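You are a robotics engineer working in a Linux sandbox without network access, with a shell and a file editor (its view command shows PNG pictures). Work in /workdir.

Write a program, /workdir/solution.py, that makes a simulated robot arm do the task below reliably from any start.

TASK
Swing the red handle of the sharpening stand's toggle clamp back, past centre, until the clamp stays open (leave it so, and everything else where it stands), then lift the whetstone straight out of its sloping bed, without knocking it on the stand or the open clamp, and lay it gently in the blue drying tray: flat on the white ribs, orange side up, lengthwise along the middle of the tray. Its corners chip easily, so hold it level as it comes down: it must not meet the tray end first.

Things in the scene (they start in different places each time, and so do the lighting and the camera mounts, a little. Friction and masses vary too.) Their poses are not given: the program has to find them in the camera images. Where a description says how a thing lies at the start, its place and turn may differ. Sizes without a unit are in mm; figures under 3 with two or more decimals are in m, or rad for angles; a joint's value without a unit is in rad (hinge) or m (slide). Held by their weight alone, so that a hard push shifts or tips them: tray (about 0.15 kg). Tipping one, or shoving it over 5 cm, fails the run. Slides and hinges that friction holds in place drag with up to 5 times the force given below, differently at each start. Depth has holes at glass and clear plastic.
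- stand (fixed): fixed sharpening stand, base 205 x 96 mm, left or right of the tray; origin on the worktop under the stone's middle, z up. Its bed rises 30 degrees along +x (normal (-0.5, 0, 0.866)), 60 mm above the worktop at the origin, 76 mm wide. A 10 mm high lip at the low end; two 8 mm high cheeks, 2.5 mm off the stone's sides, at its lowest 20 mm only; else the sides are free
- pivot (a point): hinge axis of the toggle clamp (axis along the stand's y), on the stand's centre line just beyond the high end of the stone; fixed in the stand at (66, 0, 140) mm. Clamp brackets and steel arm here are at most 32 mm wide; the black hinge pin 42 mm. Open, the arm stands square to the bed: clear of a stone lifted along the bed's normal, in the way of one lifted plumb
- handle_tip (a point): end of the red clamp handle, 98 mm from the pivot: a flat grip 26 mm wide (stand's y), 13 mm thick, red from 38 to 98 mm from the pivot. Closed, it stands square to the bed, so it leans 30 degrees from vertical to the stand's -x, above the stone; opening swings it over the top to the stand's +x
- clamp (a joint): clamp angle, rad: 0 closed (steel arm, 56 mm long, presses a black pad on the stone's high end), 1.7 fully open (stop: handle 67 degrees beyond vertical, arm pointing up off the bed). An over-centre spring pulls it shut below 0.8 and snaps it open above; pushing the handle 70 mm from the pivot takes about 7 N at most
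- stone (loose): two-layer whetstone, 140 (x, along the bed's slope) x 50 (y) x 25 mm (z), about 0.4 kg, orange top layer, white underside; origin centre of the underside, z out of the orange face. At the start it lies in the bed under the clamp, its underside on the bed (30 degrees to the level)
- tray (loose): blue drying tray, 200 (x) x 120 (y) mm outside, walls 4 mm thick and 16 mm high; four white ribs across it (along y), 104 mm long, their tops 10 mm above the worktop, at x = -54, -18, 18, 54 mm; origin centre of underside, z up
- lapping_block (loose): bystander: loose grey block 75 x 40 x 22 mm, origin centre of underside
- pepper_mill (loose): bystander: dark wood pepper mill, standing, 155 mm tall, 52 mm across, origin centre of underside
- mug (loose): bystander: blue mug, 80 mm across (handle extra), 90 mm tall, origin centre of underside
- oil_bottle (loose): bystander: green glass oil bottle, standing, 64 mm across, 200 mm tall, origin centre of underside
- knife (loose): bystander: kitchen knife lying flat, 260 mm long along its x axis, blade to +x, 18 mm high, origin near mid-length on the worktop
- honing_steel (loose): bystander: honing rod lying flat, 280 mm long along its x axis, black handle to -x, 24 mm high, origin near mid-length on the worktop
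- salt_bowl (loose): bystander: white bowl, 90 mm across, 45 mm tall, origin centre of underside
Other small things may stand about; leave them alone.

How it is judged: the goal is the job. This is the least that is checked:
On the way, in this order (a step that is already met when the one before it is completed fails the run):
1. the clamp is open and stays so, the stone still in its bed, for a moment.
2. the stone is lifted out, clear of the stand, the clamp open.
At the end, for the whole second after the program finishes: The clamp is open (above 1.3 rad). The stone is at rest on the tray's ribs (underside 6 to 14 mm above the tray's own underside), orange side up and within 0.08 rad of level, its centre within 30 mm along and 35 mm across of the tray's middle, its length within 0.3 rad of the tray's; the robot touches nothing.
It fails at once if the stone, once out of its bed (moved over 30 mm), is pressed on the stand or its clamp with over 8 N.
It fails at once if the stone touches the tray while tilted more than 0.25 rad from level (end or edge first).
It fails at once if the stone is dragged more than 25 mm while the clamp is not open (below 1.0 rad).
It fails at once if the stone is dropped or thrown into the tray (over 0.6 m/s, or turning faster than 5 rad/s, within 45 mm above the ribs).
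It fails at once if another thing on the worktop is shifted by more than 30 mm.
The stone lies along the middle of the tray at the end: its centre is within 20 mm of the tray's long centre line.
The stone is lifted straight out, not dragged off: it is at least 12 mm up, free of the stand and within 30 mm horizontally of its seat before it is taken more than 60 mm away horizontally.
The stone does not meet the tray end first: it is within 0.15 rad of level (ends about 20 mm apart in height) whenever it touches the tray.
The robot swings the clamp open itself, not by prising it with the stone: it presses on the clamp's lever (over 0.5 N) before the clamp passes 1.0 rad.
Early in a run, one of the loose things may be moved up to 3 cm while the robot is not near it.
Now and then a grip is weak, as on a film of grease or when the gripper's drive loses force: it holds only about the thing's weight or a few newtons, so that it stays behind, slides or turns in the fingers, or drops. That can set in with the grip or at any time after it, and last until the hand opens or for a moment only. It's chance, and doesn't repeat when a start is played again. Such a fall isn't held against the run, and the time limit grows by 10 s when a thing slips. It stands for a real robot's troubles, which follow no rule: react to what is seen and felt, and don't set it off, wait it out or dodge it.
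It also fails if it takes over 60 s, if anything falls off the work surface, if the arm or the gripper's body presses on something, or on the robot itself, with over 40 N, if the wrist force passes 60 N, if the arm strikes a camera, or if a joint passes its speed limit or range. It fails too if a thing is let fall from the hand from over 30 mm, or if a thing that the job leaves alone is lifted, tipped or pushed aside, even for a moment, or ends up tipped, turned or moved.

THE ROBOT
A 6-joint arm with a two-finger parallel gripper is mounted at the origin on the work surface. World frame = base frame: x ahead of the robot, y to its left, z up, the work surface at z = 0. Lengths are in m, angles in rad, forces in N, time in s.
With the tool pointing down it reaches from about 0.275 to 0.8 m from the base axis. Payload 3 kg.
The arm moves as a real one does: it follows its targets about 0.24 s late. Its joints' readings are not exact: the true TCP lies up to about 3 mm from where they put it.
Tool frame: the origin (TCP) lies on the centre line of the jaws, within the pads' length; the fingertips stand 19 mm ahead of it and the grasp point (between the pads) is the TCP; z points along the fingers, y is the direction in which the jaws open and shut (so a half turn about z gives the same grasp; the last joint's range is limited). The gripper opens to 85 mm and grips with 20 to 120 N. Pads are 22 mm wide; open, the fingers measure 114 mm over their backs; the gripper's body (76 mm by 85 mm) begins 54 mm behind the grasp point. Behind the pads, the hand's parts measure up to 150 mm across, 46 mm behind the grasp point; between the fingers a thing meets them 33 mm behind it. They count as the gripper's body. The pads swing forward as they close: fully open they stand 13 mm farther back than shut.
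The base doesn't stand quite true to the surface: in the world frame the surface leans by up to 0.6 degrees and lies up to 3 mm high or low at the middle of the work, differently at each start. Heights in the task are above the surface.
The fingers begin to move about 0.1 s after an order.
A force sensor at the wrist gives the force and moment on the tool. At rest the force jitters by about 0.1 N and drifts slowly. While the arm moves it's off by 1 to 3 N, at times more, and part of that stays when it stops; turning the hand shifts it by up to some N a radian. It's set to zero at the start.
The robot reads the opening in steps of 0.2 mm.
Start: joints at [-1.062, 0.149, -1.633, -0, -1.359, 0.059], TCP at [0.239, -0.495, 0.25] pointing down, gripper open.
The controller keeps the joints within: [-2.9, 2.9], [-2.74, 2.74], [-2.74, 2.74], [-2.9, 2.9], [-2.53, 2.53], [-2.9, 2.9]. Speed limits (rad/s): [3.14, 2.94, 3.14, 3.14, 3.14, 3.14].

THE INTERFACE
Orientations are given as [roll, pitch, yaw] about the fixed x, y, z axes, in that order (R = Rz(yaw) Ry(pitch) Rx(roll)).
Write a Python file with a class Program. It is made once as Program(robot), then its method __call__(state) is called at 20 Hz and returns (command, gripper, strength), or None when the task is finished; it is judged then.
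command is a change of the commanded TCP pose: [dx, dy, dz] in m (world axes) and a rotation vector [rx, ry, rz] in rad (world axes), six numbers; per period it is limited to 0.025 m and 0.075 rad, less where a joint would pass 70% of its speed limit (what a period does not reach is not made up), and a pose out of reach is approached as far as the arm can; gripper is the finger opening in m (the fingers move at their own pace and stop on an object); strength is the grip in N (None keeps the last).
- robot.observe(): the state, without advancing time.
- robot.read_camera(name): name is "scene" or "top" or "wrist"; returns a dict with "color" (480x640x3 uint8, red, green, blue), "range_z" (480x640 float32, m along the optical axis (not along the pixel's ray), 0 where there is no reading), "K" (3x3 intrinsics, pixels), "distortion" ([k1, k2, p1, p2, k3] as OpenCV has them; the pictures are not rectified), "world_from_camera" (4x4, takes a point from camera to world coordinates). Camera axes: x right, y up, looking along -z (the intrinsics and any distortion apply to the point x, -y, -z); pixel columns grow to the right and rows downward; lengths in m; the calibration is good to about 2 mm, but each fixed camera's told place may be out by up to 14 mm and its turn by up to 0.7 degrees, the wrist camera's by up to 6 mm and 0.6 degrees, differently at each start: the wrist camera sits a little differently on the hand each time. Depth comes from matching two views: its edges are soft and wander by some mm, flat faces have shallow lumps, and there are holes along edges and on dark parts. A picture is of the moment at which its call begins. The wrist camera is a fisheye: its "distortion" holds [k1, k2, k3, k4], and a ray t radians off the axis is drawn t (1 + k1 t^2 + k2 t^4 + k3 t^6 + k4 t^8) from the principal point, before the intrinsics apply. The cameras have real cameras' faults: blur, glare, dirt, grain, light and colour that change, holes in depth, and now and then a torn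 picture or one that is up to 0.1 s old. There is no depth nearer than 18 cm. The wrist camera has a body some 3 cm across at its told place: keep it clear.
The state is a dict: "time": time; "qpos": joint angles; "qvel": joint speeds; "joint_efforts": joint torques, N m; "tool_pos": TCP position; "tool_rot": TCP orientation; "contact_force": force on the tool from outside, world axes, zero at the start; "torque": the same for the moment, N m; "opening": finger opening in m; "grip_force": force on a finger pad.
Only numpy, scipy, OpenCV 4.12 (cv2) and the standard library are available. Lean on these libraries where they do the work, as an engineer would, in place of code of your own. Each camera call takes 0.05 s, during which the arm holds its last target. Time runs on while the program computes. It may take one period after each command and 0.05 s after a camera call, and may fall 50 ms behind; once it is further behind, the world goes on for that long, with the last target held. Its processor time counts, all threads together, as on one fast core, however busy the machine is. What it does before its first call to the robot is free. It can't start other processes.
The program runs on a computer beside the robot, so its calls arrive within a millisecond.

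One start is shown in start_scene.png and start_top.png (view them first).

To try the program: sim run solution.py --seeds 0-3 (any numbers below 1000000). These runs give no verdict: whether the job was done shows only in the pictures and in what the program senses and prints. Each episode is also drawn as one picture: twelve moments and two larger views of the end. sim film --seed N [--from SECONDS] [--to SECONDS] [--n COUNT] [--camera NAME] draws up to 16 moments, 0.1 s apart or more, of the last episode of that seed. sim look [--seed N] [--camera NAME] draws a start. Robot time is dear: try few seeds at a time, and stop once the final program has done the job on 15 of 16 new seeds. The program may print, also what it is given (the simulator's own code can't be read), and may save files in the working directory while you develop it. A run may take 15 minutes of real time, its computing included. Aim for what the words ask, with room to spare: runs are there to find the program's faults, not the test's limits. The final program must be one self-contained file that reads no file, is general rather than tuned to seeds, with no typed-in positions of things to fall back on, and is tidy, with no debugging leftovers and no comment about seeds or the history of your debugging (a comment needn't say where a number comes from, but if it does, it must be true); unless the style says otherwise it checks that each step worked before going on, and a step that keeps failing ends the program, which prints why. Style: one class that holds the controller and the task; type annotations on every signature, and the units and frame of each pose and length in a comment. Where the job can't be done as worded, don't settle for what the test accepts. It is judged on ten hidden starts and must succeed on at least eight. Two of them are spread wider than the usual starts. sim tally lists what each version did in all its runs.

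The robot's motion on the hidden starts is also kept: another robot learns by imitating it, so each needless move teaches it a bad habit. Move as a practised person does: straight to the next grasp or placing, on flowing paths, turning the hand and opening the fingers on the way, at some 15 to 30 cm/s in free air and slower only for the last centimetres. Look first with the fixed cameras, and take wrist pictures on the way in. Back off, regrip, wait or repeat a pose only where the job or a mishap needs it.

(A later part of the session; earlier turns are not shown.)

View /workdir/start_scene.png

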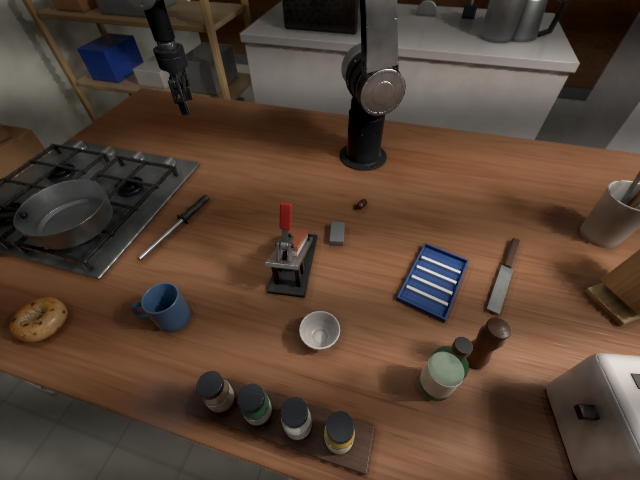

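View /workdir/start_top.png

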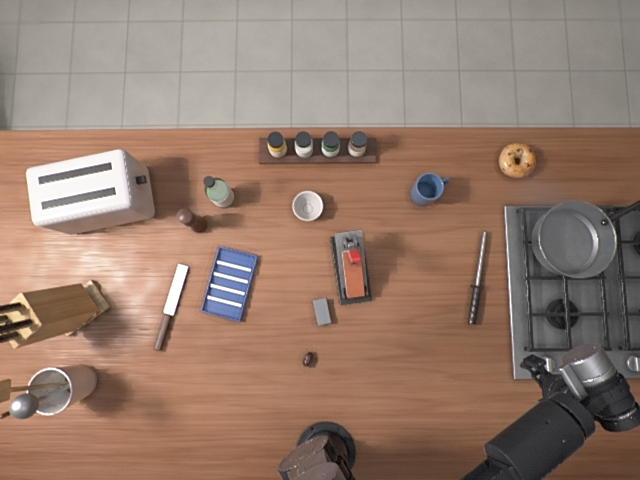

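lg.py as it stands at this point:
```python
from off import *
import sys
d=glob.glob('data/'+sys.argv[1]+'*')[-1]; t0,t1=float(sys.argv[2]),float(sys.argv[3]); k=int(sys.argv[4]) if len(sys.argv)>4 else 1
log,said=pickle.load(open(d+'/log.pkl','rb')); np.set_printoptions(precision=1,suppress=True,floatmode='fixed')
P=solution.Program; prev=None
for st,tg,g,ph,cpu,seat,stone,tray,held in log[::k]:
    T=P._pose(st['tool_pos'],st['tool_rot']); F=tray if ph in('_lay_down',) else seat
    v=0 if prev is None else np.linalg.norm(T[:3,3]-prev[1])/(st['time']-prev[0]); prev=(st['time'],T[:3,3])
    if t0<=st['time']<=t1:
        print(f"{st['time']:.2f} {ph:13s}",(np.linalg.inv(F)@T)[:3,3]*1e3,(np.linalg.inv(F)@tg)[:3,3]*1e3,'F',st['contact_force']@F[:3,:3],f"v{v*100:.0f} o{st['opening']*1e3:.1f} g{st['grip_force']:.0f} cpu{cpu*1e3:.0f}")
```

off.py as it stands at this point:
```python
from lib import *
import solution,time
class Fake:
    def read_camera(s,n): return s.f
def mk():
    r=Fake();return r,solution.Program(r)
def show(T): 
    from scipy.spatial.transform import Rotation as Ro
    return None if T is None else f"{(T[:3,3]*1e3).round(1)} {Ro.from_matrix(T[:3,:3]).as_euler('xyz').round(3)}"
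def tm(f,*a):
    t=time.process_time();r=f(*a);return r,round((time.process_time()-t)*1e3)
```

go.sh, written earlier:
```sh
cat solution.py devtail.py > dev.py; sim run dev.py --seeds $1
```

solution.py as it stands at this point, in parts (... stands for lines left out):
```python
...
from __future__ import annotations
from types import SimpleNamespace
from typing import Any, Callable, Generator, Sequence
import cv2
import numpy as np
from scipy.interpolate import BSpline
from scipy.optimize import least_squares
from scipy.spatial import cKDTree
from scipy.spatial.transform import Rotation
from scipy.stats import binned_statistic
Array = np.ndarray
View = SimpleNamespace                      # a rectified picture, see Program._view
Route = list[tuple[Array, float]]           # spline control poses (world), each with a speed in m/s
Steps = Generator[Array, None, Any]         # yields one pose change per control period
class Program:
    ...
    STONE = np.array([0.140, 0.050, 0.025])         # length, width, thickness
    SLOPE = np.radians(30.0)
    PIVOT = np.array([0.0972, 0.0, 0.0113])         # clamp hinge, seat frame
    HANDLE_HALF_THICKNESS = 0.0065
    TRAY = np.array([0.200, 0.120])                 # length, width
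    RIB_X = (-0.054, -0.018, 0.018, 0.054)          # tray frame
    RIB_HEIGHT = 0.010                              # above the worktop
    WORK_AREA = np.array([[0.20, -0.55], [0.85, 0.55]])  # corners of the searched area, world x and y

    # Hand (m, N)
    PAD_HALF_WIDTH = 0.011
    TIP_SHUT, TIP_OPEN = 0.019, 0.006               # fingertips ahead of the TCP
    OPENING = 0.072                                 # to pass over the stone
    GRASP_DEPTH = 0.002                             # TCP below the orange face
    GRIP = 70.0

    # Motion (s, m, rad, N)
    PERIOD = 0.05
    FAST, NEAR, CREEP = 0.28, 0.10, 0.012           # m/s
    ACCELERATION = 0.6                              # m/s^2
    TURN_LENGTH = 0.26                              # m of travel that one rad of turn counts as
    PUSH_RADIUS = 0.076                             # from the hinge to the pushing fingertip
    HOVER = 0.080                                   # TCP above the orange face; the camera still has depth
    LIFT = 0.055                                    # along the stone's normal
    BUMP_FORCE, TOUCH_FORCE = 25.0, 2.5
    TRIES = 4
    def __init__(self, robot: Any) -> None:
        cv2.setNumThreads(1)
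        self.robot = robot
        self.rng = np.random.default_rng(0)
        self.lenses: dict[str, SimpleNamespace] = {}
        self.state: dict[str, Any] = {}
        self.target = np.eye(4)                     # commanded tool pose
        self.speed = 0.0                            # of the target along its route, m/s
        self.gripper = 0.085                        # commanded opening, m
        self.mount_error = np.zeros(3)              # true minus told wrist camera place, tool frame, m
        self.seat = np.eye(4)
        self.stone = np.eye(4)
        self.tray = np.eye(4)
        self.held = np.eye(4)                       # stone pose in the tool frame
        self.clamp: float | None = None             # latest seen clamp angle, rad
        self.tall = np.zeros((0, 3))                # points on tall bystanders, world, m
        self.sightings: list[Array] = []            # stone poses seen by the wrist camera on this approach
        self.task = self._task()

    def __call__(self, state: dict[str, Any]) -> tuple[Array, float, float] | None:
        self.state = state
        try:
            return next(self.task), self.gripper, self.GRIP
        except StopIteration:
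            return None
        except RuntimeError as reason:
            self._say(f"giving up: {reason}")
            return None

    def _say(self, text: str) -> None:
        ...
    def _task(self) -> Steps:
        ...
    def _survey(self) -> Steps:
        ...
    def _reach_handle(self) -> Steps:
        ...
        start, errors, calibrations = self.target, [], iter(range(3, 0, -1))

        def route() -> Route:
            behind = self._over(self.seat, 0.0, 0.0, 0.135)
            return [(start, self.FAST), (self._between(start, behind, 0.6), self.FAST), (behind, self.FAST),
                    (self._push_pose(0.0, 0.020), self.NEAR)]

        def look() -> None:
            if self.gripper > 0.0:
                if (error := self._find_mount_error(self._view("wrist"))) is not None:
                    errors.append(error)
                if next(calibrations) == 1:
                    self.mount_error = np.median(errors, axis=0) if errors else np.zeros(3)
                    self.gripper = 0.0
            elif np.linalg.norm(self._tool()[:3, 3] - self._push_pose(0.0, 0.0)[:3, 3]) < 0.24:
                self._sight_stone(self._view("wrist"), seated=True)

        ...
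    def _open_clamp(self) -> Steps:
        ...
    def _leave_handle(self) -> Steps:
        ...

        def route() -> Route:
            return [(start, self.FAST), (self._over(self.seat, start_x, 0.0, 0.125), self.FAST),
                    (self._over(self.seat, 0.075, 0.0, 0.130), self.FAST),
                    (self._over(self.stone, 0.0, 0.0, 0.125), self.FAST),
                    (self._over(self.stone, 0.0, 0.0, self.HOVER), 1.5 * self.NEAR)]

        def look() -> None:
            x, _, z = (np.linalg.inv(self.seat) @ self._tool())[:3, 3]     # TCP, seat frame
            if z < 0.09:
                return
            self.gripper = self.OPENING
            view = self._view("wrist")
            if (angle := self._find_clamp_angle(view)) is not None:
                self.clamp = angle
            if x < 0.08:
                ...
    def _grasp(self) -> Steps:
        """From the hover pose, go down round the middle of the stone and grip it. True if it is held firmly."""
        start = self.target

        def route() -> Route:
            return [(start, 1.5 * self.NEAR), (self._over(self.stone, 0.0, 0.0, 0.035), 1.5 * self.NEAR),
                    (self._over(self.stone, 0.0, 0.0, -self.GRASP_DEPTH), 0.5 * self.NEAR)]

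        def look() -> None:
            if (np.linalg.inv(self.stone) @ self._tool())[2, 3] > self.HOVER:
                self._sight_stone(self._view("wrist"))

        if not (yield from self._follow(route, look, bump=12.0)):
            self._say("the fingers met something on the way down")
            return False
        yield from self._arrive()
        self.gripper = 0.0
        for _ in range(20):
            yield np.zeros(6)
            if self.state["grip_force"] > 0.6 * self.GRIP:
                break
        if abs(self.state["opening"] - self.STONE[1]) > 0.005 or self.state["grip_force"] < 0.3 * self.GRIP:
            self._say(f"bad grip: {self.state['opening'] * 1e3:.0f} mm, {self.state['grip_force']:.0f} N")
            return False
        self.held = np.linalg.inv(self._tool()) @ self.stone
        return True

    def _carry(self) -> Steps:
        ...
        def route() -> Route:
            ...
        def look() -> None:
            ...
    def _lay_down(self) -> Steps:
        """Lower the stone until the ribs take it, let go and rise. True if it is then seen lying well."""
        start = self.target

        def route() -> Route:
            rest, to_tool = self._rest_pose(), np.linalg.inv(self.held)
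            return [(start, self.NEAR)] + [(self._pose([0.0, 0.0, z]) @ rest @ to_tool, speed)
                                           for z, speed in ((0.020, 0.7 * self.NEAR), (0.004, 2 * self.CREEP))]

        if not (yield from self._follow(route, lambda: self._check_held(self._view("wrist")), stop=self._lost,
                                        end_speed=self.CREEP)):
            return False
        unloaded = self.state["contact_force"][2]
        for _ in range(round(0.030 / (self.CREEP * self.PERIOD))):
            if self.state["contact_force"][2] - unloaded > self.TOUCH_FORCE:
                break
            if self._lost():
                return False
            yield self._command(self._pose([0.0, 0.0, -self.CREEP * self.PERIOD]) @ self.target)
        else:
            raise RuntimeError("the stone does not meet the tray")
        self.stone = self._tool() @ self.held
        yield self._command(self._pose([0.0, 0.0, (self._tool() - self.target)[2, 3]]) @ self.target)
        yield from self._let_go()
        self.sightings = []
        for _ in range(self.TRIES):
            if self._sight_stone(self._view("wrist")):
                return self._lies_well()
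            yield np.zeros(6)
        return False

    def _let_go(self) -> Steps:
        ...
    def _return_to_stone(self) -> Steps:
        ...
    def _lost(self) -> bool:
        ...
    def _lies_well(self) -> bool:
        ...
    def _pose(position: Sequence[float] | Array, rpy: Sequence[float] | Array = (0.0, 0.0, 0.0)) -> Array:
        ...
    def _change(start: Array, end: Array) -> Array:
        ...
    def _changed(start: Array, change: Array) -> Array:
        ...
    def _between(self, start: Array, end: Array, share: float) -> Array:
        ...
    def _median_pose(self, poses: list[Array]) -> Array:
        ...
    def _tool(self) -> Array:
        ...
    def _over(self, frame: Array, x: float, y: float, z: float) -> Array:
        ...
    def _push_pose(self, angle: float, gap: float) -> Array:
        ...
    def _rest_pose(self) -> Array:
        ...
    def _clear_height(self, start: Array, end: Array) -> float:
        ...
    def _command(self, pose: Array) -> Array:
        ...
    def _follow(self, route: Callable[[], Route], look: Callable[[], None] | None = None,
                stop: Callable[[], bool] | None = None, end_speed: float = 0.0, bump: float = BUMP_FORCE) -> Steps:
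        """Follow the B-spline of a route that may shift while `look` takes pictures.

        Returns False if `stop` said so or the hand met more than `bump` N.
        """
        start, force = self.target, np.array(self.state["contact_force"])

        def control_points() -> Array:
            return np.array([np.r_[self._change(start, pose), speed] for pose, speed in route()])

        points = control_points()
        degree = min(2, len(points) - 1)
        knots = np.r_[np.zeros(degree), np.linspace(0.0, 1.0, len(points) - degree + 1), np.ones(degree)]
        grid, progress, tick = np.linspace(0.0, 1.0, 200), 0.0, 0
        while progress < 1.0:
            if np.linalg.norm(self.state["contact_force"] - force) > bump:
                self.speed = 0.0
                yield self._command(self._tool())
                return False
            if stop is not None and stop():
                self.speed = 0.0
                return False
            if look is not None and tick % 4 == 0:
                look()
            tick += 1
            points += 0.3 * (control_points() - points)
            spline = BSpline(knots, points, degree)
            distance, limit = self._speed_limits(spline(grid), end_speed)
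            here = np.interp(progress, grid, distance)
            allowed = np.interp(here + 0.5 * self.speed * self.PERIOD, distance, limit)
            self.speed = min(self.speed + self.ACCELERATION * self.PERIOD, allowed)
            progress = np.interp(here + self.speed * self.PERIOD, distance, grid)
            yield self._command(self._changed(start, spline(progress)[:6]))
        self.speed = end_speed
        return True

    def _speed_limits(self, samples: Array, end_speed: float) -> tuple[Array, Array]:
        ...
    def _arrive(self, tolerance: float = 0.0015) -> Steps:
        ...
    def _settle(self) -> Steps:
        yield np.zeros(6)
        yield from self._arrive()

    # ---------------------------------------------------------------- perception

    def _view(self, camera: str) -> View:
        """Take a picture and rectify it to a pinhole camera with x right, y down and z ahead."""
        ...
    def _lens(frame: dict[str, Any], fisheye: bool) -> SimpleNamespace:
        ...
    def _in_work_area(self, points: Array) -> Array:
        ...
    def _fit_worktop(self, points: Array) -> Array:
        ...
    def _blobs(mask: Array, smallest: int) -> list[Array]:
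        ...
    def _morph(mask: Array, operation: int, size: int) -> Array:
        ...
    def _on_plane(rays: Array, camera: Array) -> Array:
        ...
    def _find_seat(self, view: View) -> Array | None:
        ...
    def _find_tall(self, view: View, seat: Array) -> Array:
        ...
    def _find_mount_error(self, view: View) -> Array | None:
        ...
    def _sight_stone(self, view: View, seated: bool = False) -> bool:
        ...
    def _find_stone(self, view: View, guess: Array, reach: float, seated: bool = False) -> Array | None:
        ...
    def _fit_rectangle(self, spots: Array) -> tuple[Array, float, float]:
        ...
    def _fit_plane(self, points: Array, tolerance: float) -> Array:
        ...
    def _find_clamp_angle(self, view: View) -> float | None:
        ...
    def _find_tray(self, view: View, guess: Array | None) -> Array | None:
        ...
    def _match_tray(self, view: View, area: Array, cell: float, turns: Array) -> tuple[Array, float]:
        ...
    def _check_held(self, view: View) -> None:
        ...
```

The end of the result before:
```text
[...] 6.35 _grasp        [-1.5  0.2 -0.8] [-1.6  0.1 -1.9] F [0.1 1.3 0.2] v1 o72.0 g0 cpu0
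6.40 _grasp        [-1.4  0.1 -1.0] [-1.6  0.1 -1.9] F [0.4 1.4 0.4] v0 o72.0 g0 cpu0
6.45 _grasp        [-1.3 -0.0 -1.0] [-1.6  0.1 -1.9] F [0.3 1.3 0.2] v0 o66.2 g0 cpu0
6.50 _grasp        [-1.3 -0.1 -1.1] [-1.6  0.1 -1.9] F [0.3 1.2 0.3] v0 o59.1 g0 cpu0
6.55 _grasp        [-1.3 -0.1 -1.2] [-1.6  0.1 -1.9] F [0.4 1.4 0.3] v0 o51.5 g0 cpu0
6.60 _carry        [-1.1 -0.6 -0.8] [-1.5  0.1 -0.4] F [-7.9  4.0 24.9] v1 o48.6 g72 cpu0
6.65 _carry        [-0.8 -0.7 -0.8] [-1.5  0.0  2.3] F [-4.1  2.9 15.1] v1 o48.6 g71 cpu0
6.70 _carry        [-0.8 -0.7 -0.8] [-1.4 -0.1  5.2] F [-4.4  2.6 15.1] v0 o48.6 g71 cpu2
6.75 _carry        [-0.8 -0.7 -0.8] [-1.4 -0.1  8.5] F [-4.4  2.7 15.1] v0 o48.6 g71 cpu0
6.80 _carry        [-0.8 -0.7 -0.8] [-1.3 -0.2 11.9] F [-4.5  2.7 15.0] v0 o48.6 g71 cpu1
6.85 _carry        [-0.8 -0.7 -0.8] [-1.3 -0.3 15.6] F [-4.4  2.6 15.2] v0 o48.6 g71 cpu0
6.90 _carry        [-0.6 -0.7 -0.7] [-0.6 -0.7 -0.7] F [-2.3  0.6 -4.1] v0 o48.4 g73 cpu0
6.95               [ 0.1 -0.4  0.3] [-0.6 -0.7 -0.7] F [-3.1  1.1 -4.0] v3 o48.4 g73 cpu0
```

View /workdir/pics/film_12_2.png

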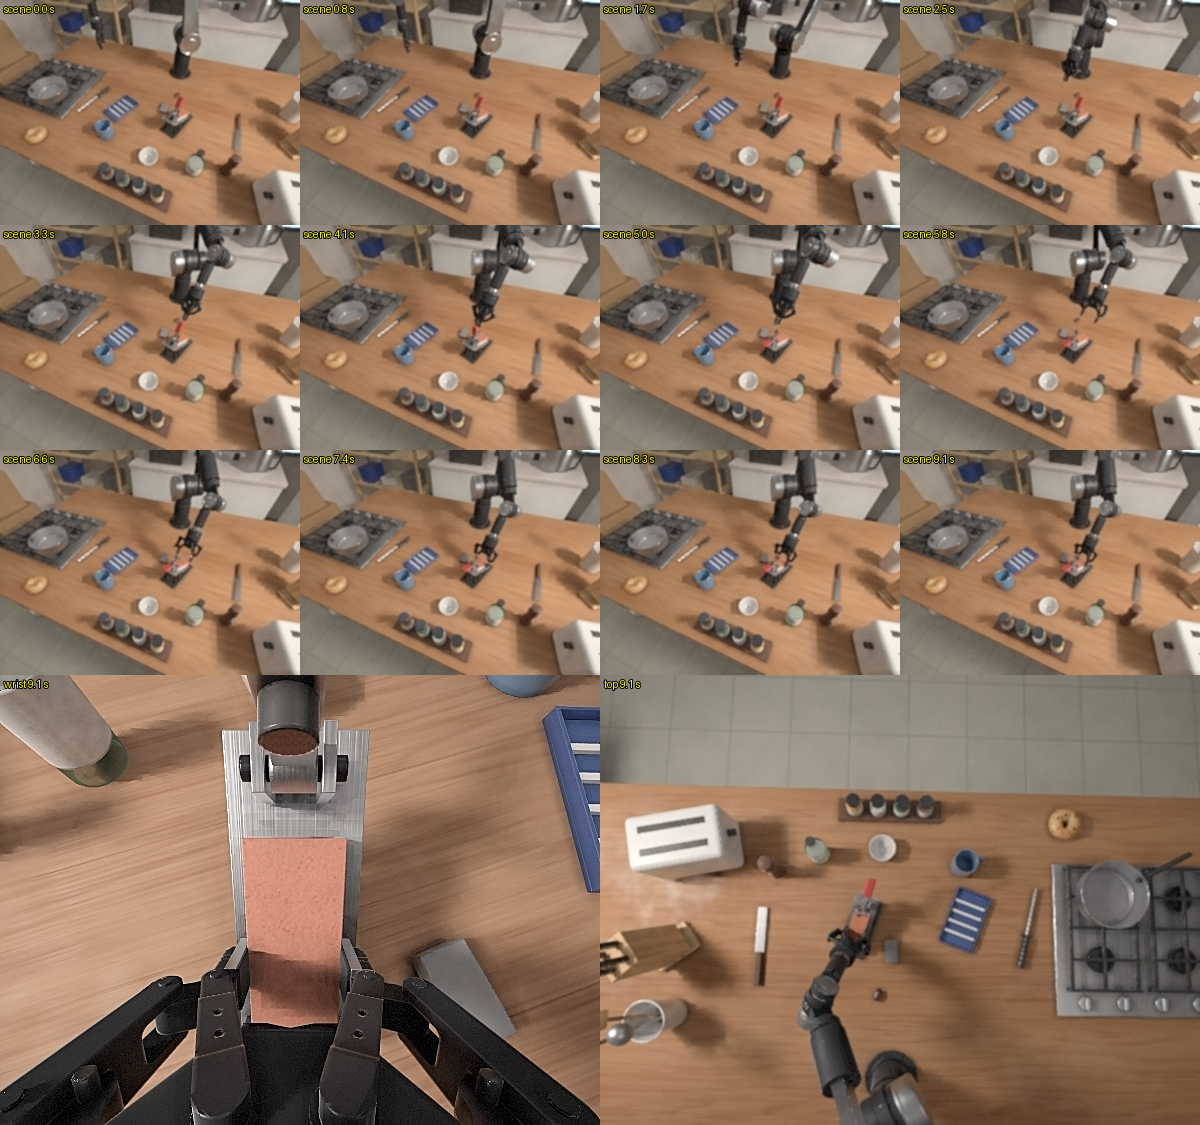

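```bash
cd /workdir; python3 - <<'E'
s=open('solution.py').read()
def rep(a,b):
    global s
    assert s.count(a)==1,a
    s=s.replace(a,b)
rep("    GRIP = 70.0\n","    LIGHT_GRIP, FIRM_GRIP = 20.0, 50.0              # while the stone is supported; in the air\n")
rep("self.gripper, self.GRIP","self.gripper, self.strength")
rep("        self.mount_error = np.zeros(3)   ","        self.strength = self.LIGHT_GRIP\n        self.mount_error = np.zeros(3)   ")
rep("""        yield from self._arrive()
        self.gripper = 0.0
        for _ in range(20):
            yield np.zeros(6)
            if self.state["grip_force"] > 0.6 * self.GRIP:
                break
""","""        yield from self._arrive(0.0025)
        self.gripper, self.strength = 0.0, self.LIGHT_GRIP
        for tick in range(20):
            # The pads swing forward as they close; easing back keeps them from pressing the stone down.
            yield self._command(self.target @ self._pose([0.0, 0.0, -0.0004 * (tick < 6)]))
            if self.state["grip_force"] > 0.6 * self.LIGHT_GRIP:
                break
""")
rep("< 0.3 * self.GRIP","< 0.5 * self.LIGHT_GRIP")
rep("""        def look() -> None:
            if np.linalg.norm((self._tool() - self.tray)""","""        def look() -> None:
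            if np.linalg.norm((self._tool() - start)[:3, 3]) > 0.002:
                self.strength = self.FIRM_GRIP
            if np.linalg.norm((self._tool() - self.tray)""")
rep("""        unloaded = self""","""        self.strength = self.LIGHT_GRIP
        unloaded = self""")
rep("""np.array(self.state["contact_force"])""","""np.linalg.norm(self.state["contact_force"])""")
rep("""np.linalg.norm(self.state["contact_force"] - force) > bump""","""np.linalg.norm(self.state["contact_force"]) > force + bump""")
rep("0.28, 0.10, 0.012","0.28, 0.10, 0.008")
open('solution.py','w').write(s)
E
rm -rf data/r_*; sh go.sh 1-2; python3 lg.py r_46 7.1 20
```

```text
seed 1: ran (14.0 s)
  peaks (forces smoothed over 0.04 s; joint_speed as a share of its limit): {'wrist_N': 12.99, 'joint_speed': 0.49}
  printed:
      5.1 s  the clamp is open (1.71 rad)
     12.7 s  stone in the tray frame: -0 mm along, 0 mm across, -1 mm up, tilt 0.011 rad, turn 0.008 rad
     12.7 s  done: the stone lies in the tray
    data/r_536_-285_15398 mount [4.6 3.4 1. ]
seed 2: ran (14.55 s)
  peaks (forces smoothed over 0.04 s; joint_speed as a share of its limit): {'wrist_N': 14.03, 'joint_speed': 0.47}
  printed:
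      6.0 s  the clamp is open (1.71 rad)
     13.2 s  stone in the tray frame: 1 mm along, -1 mm across, -1 mm up, tilt 0.010 rad, turn 0.003 rad
     13.2 s  done: the stone lies in the tray
    data/r_466_120_15398 mount [ 6.9 -1.4 -1.4]
seed 1 drawn, picture: /workdir/pics/film_14_1.png
seed 2 drawn, picture: /workdir/pics/film_14_2.png
2 run
7.10 _grasp        [-2.3 -0.9 -0.2] [-1.5  0.3 -1.5] F [0.0 0.2 0.3] v2 o72.0 g0 cpu0
7.15 _grasp        [-1.9 -0.7 -0.6] [-1.5  0.3 -1.1] F [0.3 0.3 0.3] v1 o72.0 g0 cpu1
7.20 _grasp        [-1.6 -0.4 -0.9] [-1.5  0.3 -0.7] F [-0.0  0.1  0.4] v1 o72.0 g0 cpu0
7.25 _grasp        [-1.4 -0.3 -1.0] [-1.5  0.3 -0.3] F [-0.2  0.0  0.3] v1 o66.2 g0 cpu0
7.30 _grasp        [-1.3 -0.2 -0.9] [-1.5  0.3  0.1] F [-0.1  0.2  0.5] v0 o59.1 g0 cpu0
7.35 _grasp        [-1.2 -0.1 -0.9] [-1.5  0.3  0.5] F [-0.3  0.1  0.5] v0 o51.5 g0 cpu0
7.40 _carry        [-1.1  0.0 -0.8] [-1.4  0.3  2.0] F [-6.9  0.2 14.3] v0 o49.6 g21 cpu0
7.45 _carry        [-1.1  0.0 -0.8] [-1.4  0.2  4.7] F [-5.7 -0.0 13.3] v0 o49.6 g21 cpu0
7.50 _carry        [-1.1  0.0 -0.8] [-1.4  0.2  7.7] F [-5.6 -0.1 13.4] v0 o49.6 g21 cpu0
7.55 _carry        [-1.1  0.1 -0.8] [-1.3  0.2 11.0] F [-5.6 -0.0 13.3] v0 o49.6 g21 cpu1
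7.60 _carry        [-1.0  0.0 -0.8] [-1.3  0.1 14.6] F [-2.6  0.4 -2.3] v0 o49.6 g21 cpu0
7.65 _carry        [-0.5 -0.2 -0.0] [-1.3  0.1 18.4] F [-2.0  0.3 -3.8] v2 o49.6 g22 cpu0
7.70 _carry        [ 0.0 -1.3  1.7] [-1.2  0.0 22.5] F [-2.6  0.2 -4.4] v4 o49.6 g22 cpu0
7.75 _carry        [ 0.5 -1.8  4.5] [-1.2  0.0 26.9] F [-2.6 -0.4 -4.6] v6 o49.6 g22 cpu1
7.80 _carry        [ 1.3 -1.4  8.2] [-1.2 -0.0 31.5] F [-2.4 -0.3 -3.4] v8 o49.6 g22 cpu1
7.85 _carry        [ 2.3 -0.5 12.5] [-1.1 -0.1 36.2] F [-2.4 -0.8 -3.6] v9 o48.6 g60 cpu1
7.90 _carry        [ 3.0  0.5 17.0] [-1.1 -0.1 41.2] F [-2.1 -0.3 -2.9] v9 o48.6 g60 cpu0
7.95 _carry        [ 2.9  0.8 21.4] [-1.1 -0.1 46.2] F [-2.3 -0.0 -3.3] v9 o48.6 g60 cpu0
8.00 _carry        [ 2.3  0.7 25.7] [-1.1 -0.5 51.2] F [-1.9  0.3 -3.0] v9 o48.6 g60 cpu0
8.05 _carry        [ 1.5  0.5 30.0] [-1.1 -2.0 56.2] F [-2.1  0.5 -3.2] v9 o48.6 g60 cpu0
8.10 _carry        [ 1.0  0.3 34.5] [-1.1 -4.4 60.0] F [-1.1  0.3 -3.0] v9 o48.6 g60 cpu1
8.15 _carry        [ 0.6  0.1 39.2] [-1.1 -7.6 62.5] F [-1.7 -0.2 -3.5] v9 o48.6 g60 cpu0
8.20 _carry        [ 0.4 -0.2 44.0] [ -1.1 -12.0  63.9] F [-1.9  0.2 -3.4] v10 o48.6 g60 cpu1
8.25 _carry        [ 0.2 -0.9 48.8] [ -1.1 -17.9  64.2] F [-2.2  0.9 -3.4] v10 o48.6 g60 cpu1
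8.30 _carry        [ 0.1 -2.3 53.1] [ -1.1 -25.3  64.2] F [-2.3  0.9 -3.0] v9 o48.6 g60 cpu1
8.35 _carry        [ 0.1 -4.4 56.7] [ -1.1 -34.1  64.2] F [-2.2  1.0 -3.1] v8 o48.6 g60 cpu0
8.40 _carry        [-0.3 -6.8 59.8] [ -1.1 -44.5  64.2] F [-1.3  0.4 -3.6] v8 o48.6 g60 cpu1
8.45 _carry        [-1.1 -9.6 62.2] [ -1.1 -55.7  64.2] F [-1.6  0.7 -3.7] v8 o48.6 g60 cpu0
8.50 _carry        [ -1.7 -13.9  63.8] [ -1.1 -65.1  64.2] F [-1.9  0.7 -3.6] v9 o48.6 g60 cpu1
8.55 _carry        [ -2.0 -20.1  64.8] [ -1.0 -73.1  64.1] F [-1.9  1.8 -3.8] v13 o48.6 g60 cpu0
8.60 _carry        [ -2.3 -27.9  65.3] [  0.2 -81.7  63.2] F [-2.0  1.1 -4.4] v16 o48.6 g60 cpu1
8.65 _carry        [ -2.4 -36.8  65.6] [  2.7 -91.4  61.4] F [-1.9  0.3 -3.6] v18 o48.6 g60 cpu2
8.70 _carry        [ -2.5 -46.0  65.8] [   6.6 -102.0   58.5] F [-1.9  0.4 -3.8] v18 o48.6 g60 cpu0
8.75 _carry        [ -2.4 -55.3  65.8] [  11.6 -113.7   54.8] F [-2.1  0.7 -4.5] v19 o48.6 g60 cpu2
8.80 _carry        [ -1.9 -64.7  65.4] [  17.5 -125.6   50.5] F [-2.0  0.5 -2.7] v19 o48.6 g60 cpu0
8.85 _carry        [ -0.7 -74.4  64.4] [  23.8 -137.2   45.9] F [-3.1 -0.2 -2.5] v20 o48.6 g60 cpu1
8.90 _carry        [  1.5 -83.9  62.8] [  30.4 -148.6   41.1] F [-2.7  0.9 -2.5] v20 o48.6 g60 cpu0
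8.95 _carry        [  3.4 -94.4  59.7] [  37.1 -159.8   36.1] F [-3.3  0.2 -2.9] v22 o48.6 g60 cpu0
9.00 _carry        [   5.2 -106.0   56.1] [  44.1 -170.9   31.0] F [-4.4 -0.2 -2.6] v25 o48.6 g60 cpu1
9.05 _carry        [   9.4 -117.1   53.0] [  51.2 -181.8   25.8] F [-3.0 -0.7 -3.0] v24 o48.6 g60 cpu0
9.10 _carry        [  15.3 -127.6   49.8] [  58.4 -192.5   20.5] F [-2.9 -0.5 -3.1] v25 o48.6 g60 cpu0
9.15 _carry        [  22.1 -137.9   46.2] [  65.7 -203.2   15.1] F [-1.7 -0.5 -4.1] v26 o48.6 g60 cpu2
9.20 _carry        [  29.7 -147.8   42.0] [  73.1 -213.8    9.7] F [-2.7  1.2 -5.1] v26 o48.6 g60 cpu2
9.25 _carry        [  37.6 -157.8   37.4] [  80.6 -224.3    4.2] F [-1.9  1.5 -3.6] v27 o48.6 g60 cpu0
9.30 _carry        [  44.8 -168.4   32.7] [  88.0 -234.7   -1.4] F [-1.3  0.3 -3.9] v27 o48.6 g60 cpu0
9.35 _carry        [  51.8 -179.1   27.9] [  95.4 -245.1   -7.1] F [-1.1  0.9 -2.8] v27 o48.6 g60 cpu0
9.40 _carry        [  59.1 -189.6   22.9] [ 102.8 -254.3  -14.1] F [-1.9  0.9 -2.6] v28 o48.6 g60 cpu48
9.50 _carry        [  74.3 -210.2   12.6] [ 110.0 -263.5  -21.1] F [-1.7 -1.5 -4.4] v28 o48.6 g60 cpu0
9.55 _carry        [  81.0 -219.4    7.6] [ 116.9 -272.7  -28.0] F [-1.1  0.0 -4.9] v25 o48.6 g60 cpu0
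9.60 _carry        [  86.8 -227.6    2.9] [ 123.4 -281.9  -35.0] F [-1.6 -1.1 -4.5] v22 o48.6 g60 cpu1
9.65 _carry        [  92.5 -235.5   -1.8] [ 129.6 -290.8  -42.1] F [-1.1 -0.4 -3.7] v22 o48.6 g60 cpu38
9.75 _carry        [ 105.6 -251.6  -12.6] [ 135.2 -299.4  -49.3] F [-1.1 -0.7 -4.6] v23 o48.6 g60 cpu2
9.80 _carry        [ 111.6 -259.1  -18.2] [ 140.1 -307.5  -56.6] F [-1.2 -0.8 -4.2] v22 o48.6 g60 cpu1
9.85 _carry        [ 116.8 -266.0  -23.5] [ 143.8 -314.5  -63.6] F [-2.0  0.6 -3.7] v20 o48.6 g60 cpu2
9.90 _carry        [ 121.6 -273.0  -28.8] [ 146.4 -320.2  -70.3] F [-2.1 -0.1 -3.3] v20 o48.6 g60 cpu51
10.00 _carry        [ 132.0 -287.4  -40.4] [ 147.8 -324.5  -76.4] F [-1.8 -0.1 -2.1] v21 o48.6 g60 cpu2
10.05 _carry        [ 136.4 -293.9  -46.3] [ 147.9 -327.4  -81.9] F [-0.8  0.0 -2.9] v20 o48.6 g60 cpu1
10.10 _carry        [ 139.6 -299.6  -51.9] [ 146.9 -329.0  -86.7] F [-1.2 -0.4 -4.1] v17 o48.6 g60 cpu0
10.15 _carry        [ 142.1 -304.8  -57.2] [ 145.1 -329.5  -91.2] F [-2.2 -0.0 -3.6] v16 o48.6 g60 cpu41
10.25 _lay_down     [-11.7  15.1  84.8] [-0.0 -0.4 59.5] F [ 0.9 -1.1 -3.8] v14 o48.6 g60 cpu21
10.35 _lay_down     [-6.5  9.8 77.1] [ 0.1 -0.4 55.0] F [ 0.3  0.0 -4.4] v11 o48.6 g60 cpu0
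10.40 _lay_down     [-4.9  7.8 73.7] [ 0.1 -0.3 51.0] F [-0.0  0.0 -4.3] v9 o48.6 g60 cpu0
10.45 _lay_down     [-4.0  6.0 70.5] [ 0.2 -0.3 47.4] F [ 0.3  0.1 -3.9] v8 o48.6 g60 cpu0
10.50 _lay_down     [-3.9  4.5 67.0] [ 0.2 -0.3 44.1] F [-0.2  0.1 -3.5] v8 o48.6 g60 cpu20
10.60 _lay_down     [-2.7  2.3 59.0] [ 0.3 -0.3 41.2] F [ 0.0  0.3 -4.4] v8 o48.6 g60 cpu0
10.65 _lay_down     [-1.9  1.5 55.3] [ 0.3 -0.3 38.7] F [ 0.6  0.6 -4.9] v8 o48.6 g60 cpu0
10.70 _lay_down     [-1.5  0.9 52.1] [ 0.3 -0.3 36.5] F [ 0.1  1.1 -4.3] v7 o48.6 g60 cpu0
10.75 _lay_down     [-1.2  0.5 49.3] [ 0.3 -0.3 34.5] F [ 0.1  0.5 -4.3] v6 o48.6 g60 cpu22
10.85 _lay_down     [-0.1  0.0 44.2] [ 0.3 -0.3 32.9] F [-0.0 -0.2 -4.1] v5 o48.6 g60 cpu0
10.90 _lay_down     [ 0.3 -0.2 42.1] [ 0.3 -0.3 31.4] F [ 0.1  0.1 -3.7] v4 o48.6 g60 cpu1
10.95 _lay_down     [ 0.6 -0.2 40.3] [ 0.3 -0.3 30.2] F [ 0.2  0.1 -4.1] v4 o48.6 g60 cpu0
11.00 _lay_down     [ 1.0 -0.3 38.7] [ 0.3 -0.3 29.1] F [-0.0  0.1 -4.2] v3 o48.6 g60 cpu21
11.10 _lay_down     [ 1.7 -0.4 35.8] [ 0.3 -0.3 28.2] F [-0.4  0.1 -4.1] v3 o48.6 g60 cpu0
11.15 _lay_down     [ 1.9 -0.4 34.6] [ 0.3 -0.3 28.1] F [-0.2  0.4 -4.2] v2 o48.6 g60 cpu0
11.20 _lay_down     [ 2.1 -0.4 33.6] [ 0.3 -0.3 27.7] F [-0.1  0.4 -3.9] v2 o48.6 g60 cpu0
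11.25 _lay_down     [ 2.3 -0.4 32.7] [ 0.3 -0.3 27.3] F [-0.3  0.1 -4.1] v2 o48.6 g60 cpu0
11.30 _lay_down     [ 2.5 -0.4 32.0] [ 0.3 -0.3 26.9] F [-0.2  0.3 -3.9] v2 o48.6 g60 cpu0
11.35 _lay_down     [ 2.6 -0.4 31.4] [ 0.3 -0.3 26.5] F [-0.2  0.0 -4.2] v1 o48.6 g60 cpu0
11.40 _lay_down     [ 2.7 -0.4 30.8] [ 0.3 -0.3 26.1] F [-0.0  0.1 -3.9] v1 o48.6 g60 cpu0
11.45 _lay_down     [ 2.8 -0.4 30.4] [ 0.3 -0.3 25.7] F [-0.1  0.2 -3.9] v1 o48.6 g60 cpu0
11.50 _lay_down     [ 2.6 -0.4 29.8] [ 0.3 -0.3 25.3] F [-0.1  0.1 -4.1] v1 o48.6 g60 cpu0
11.55 _lay_down     [ 2.1 -0.4 28.9] [ 0.3 -0.3 24.9] F [ 0.0  0.2 -3.9] v2 o48.6 g60 cpu0
11.60 _lay_down     [ 1.5 -0.4 28.1] [ 0.3 -0.3 24.5] F [-0.2  0.2 -4.2] v2 o48.6 g60 cpu0
11.65 _lay_down     [ 1.2 -0.4 27.4] [ 0.3 -0.3 24.1] F [-0.0  0.1 -4.2] v2 o48.6 g60 cpu1
11.70 _lay_down     [ 1.0 -0.4 26.9] [ 0.3 -0.3 23.7] F [-0.0  0.3 -4.1] v1 o48.6 g60 cpu1
11.75 _lay_down     [ 0.9 -0.4 26.4] [ 0.3 -0.3 23.3] F [ 0.2  0.4 -3.9] v1 o48.6 g60 cpu0
11.80 _lay_down     [ 0.8 -0.4 25.9] [ 0.3 -0.3 22.9] F [-0.1  0.2 -3.8] v1 o48.6 g60 cpu1
11.85 _lay_down     [ 0.7 -0.4 25.5] [ 0.3 -0.3 22.5] F [ 0.3  0.1 -3.8] v1 o48.6 g60 cpu0
11.90 _lay_down     [ 0.7 -0.4 25.0] [ 0.3 -0.3 22.1] F [ 0.0  0.2 -3.8] v1 o48.6 g60 cpu0
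11.95 _lay_down     [ 0.6 -0.4 24.6] [ 0.3 -0.3 21.7] F [ 0.1  0.2 -3.6] v1 o48.6 g60 cpu0
12.00 _lay_down     [ 0.6 -0.4 24.1] [ 0.3 -0.3 21.3] F [ 0.1  0.2 -3.8] v1 o48.6 g60 cpu0
12.05 _lay_down     [ 0.6 -0.4 23.9] [ 0.3 -0.3 23.9] F [-2.0  0.3  6.1] v0 o48.6 g61 cpu1
12.10 _lay_down     [ 0.6 -0.4 23.8] [ 0.3 -0.3 23.9] F [-2.4  0.4 10.3] v0 o48.6 g62 cpu0
12.15 _lay_down     [ 0.6 -0.4 23.8] [ 0.3 -0.3 23.9] F [-2.5  0.5 11.1] v0 o48.6 g62 cpu0
12.20 _lay_down     [ 0.6 -0.4 23.9] [ 0.3 -0.3 23.9] F [-2.5  0.4 11.0] v0 o48.6 g62 cpu0
12.25 _lay_down     [ 0.8 -0.4 23.8] [ 0.3 -0.3 25.8] F [1.2 0.1 1.5] v0 o54.6 g0 cpu0
12.30 _lay_down     [ 0.8 -0.4 23.8] [ 0.3 -0.3 29.2] F [0.6 0.1 0.9] v0 o61.8 g0 cpu0
12.35 _lay_down     [ 0.8 -0.4 23.8] [ 0.3 -0.3 34.1] F [0.5 0.1 0.6] v0 o68.9 g0 cpu0
12.40 _lay_down     [ 0.8 -0.4 23.7] [ 0.3 -0.3 40.3] F [0.2 0.1 0.4] v0 o72.0 g0 cpu0
12.45 _lay_down     [ 0.8 -0.4 23.7] [ 0.3 -0.3 47.1] F [0.2 0.1 0.2] v0 o72.0 g0 cpu0
12.50 _lay_down     [ 0.5 -0.4 23.8] [ 0.3 -0.3 54.7] F [ 0.7 -0.3 -0.6] v1 o72.0 g0 cpu0
12.55 _lay_down     [-0.8 -0.3 25.2] [ 0.3 -0.3 62.9] F [ 0.5 -0.2 -1.0] v4 o72.0 g0 cpu0
12.60 _lay_down     [-2.3 -0.3 28.5] [ 0.3 -0.3 72.0] F [-0.3 -0.3 -1.0] v7 o72.0 g0 cpu4
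12.65 _lay_down     [-3.5 -0.3 33.5] [ 0.3 -0.2 82.0] F [0.2 0.0 0.0] v10 o72.0 g0 cpu1
12.70 _lay_down     [-4.1 -0.2 39.8] [ 0.3 -0.2 91.8] F [ 0.0 -0.3  0.0] v13 o72.0 g0 cpu0
12.75 _lay_down     [-3.6 -0.3 47.6] [  0.3  -0.2 100.0] F [0.6 0.7 0.2] v16 o72.0 g0 cpu0
12.80 _lay_down     [-2.6 -0.3 56.7] [  0.2  -0.2 106.7] F [-0.1  1.1  0.2] v18 o72.0 g0 cpu0
12.85 _lay_down     [-1.4 -0.3 66.4] [  0.2  -0.2 111.8] F [-0.2  1.8  0.7] v19 o72.0 g0 cpu0
12.90 _lay_down     [-0.7 -0.3 75.8] [  0.2  -0.2 115.5] F [-0.5  0.5  0.1] v19 o72.0 g0 cpu0
12.95 _lay_down     [-0.4 -0.3 84.5] [  0.2  -0.2 117.7] F [ 0.5 -0.3  0.5] v18 o72.0 g0 cpu0
13.00 _lay_down     [-0.2 -0.3 92.5] [  0.2  -0.2 118.3] F [-0.1 -0.1  0.1] v16 o72.0 g0 cpu0
13.05 _lay_down     [-0.0 -0.3 99.5] [  0.2  -0.2 118.9] F [0.0 0.6 0.7] v14 o72.0 g0 cpu0
13.10 _lay_down     [  0.2  -0.3 105.4] [  0.2  -0.2 118.9] F [0.3 0.8 0.4] v12 o72.0 g0 cpu0
13.15 _lay_down     [  0.4  -0.4 110.0] [  0.2  -0.2 118.9] F [0.6 0.3 0.8] v9 o72.0 g0 cpu0
13.20               [ 170.1 -329.0  -49.1] [ 172.7 -328.8  -44.0] F [ 0.3  0.0 -0.0] v6 o72.0 g0 cpu33
```

View /workdir/pics/film_14_2.png

```bash
cd /workdir; python3 -c "
from off import *
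ims=[]
for d in glob.glob('data/r_*'):
    r,p=mk()
    ps=[q for q in load(d) if q[0] in('_carry','_lay_down')]
    for q in ps[0:9:2]:
        r.f=q[3];p.state=q[2];v=p._view('wrist')
        im=cv2.remap(q[3]['color'],*v.lens.maps,1)[...,::-1].copy()
        cs,_=cv2.findContours(p._morph(~v.valid,cv2.MORPH_OPEN,3).astype(np.uint8),cv2.RETR_LIST,1);cv2.drawContours(im,cs,-1,(0,255,0),1)
        ims+=[lab(im[60:420,130:510],f'{q[2][\"tool_pos\"][2]:.3f}')]
        print(v.warmth[200,315],v.redness[200,315])
sheet(ims,5)
"
```

View /workdir/pics/m.png

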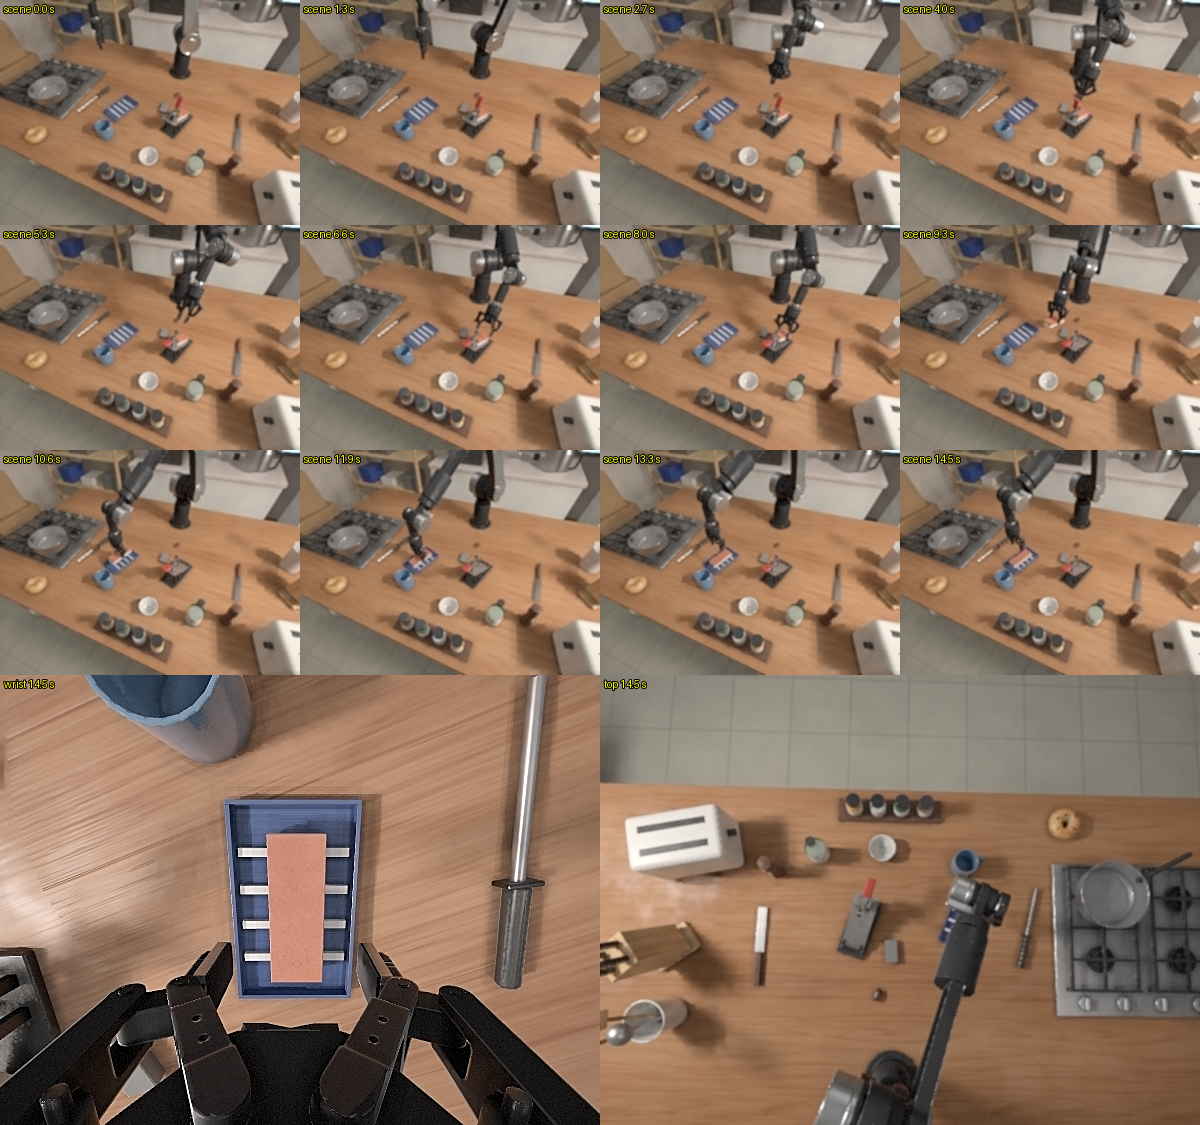

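```text
0.1969697 0.09090909
0.20363636 0.094545454
0.20192307 0.086538464
0.18589744 0.09615385
0.14 0.006666667
0.17590362 0.045783132
0.16046512 0.030232558
0.1403118 0.011135858
0.17274939 0.05109489
```

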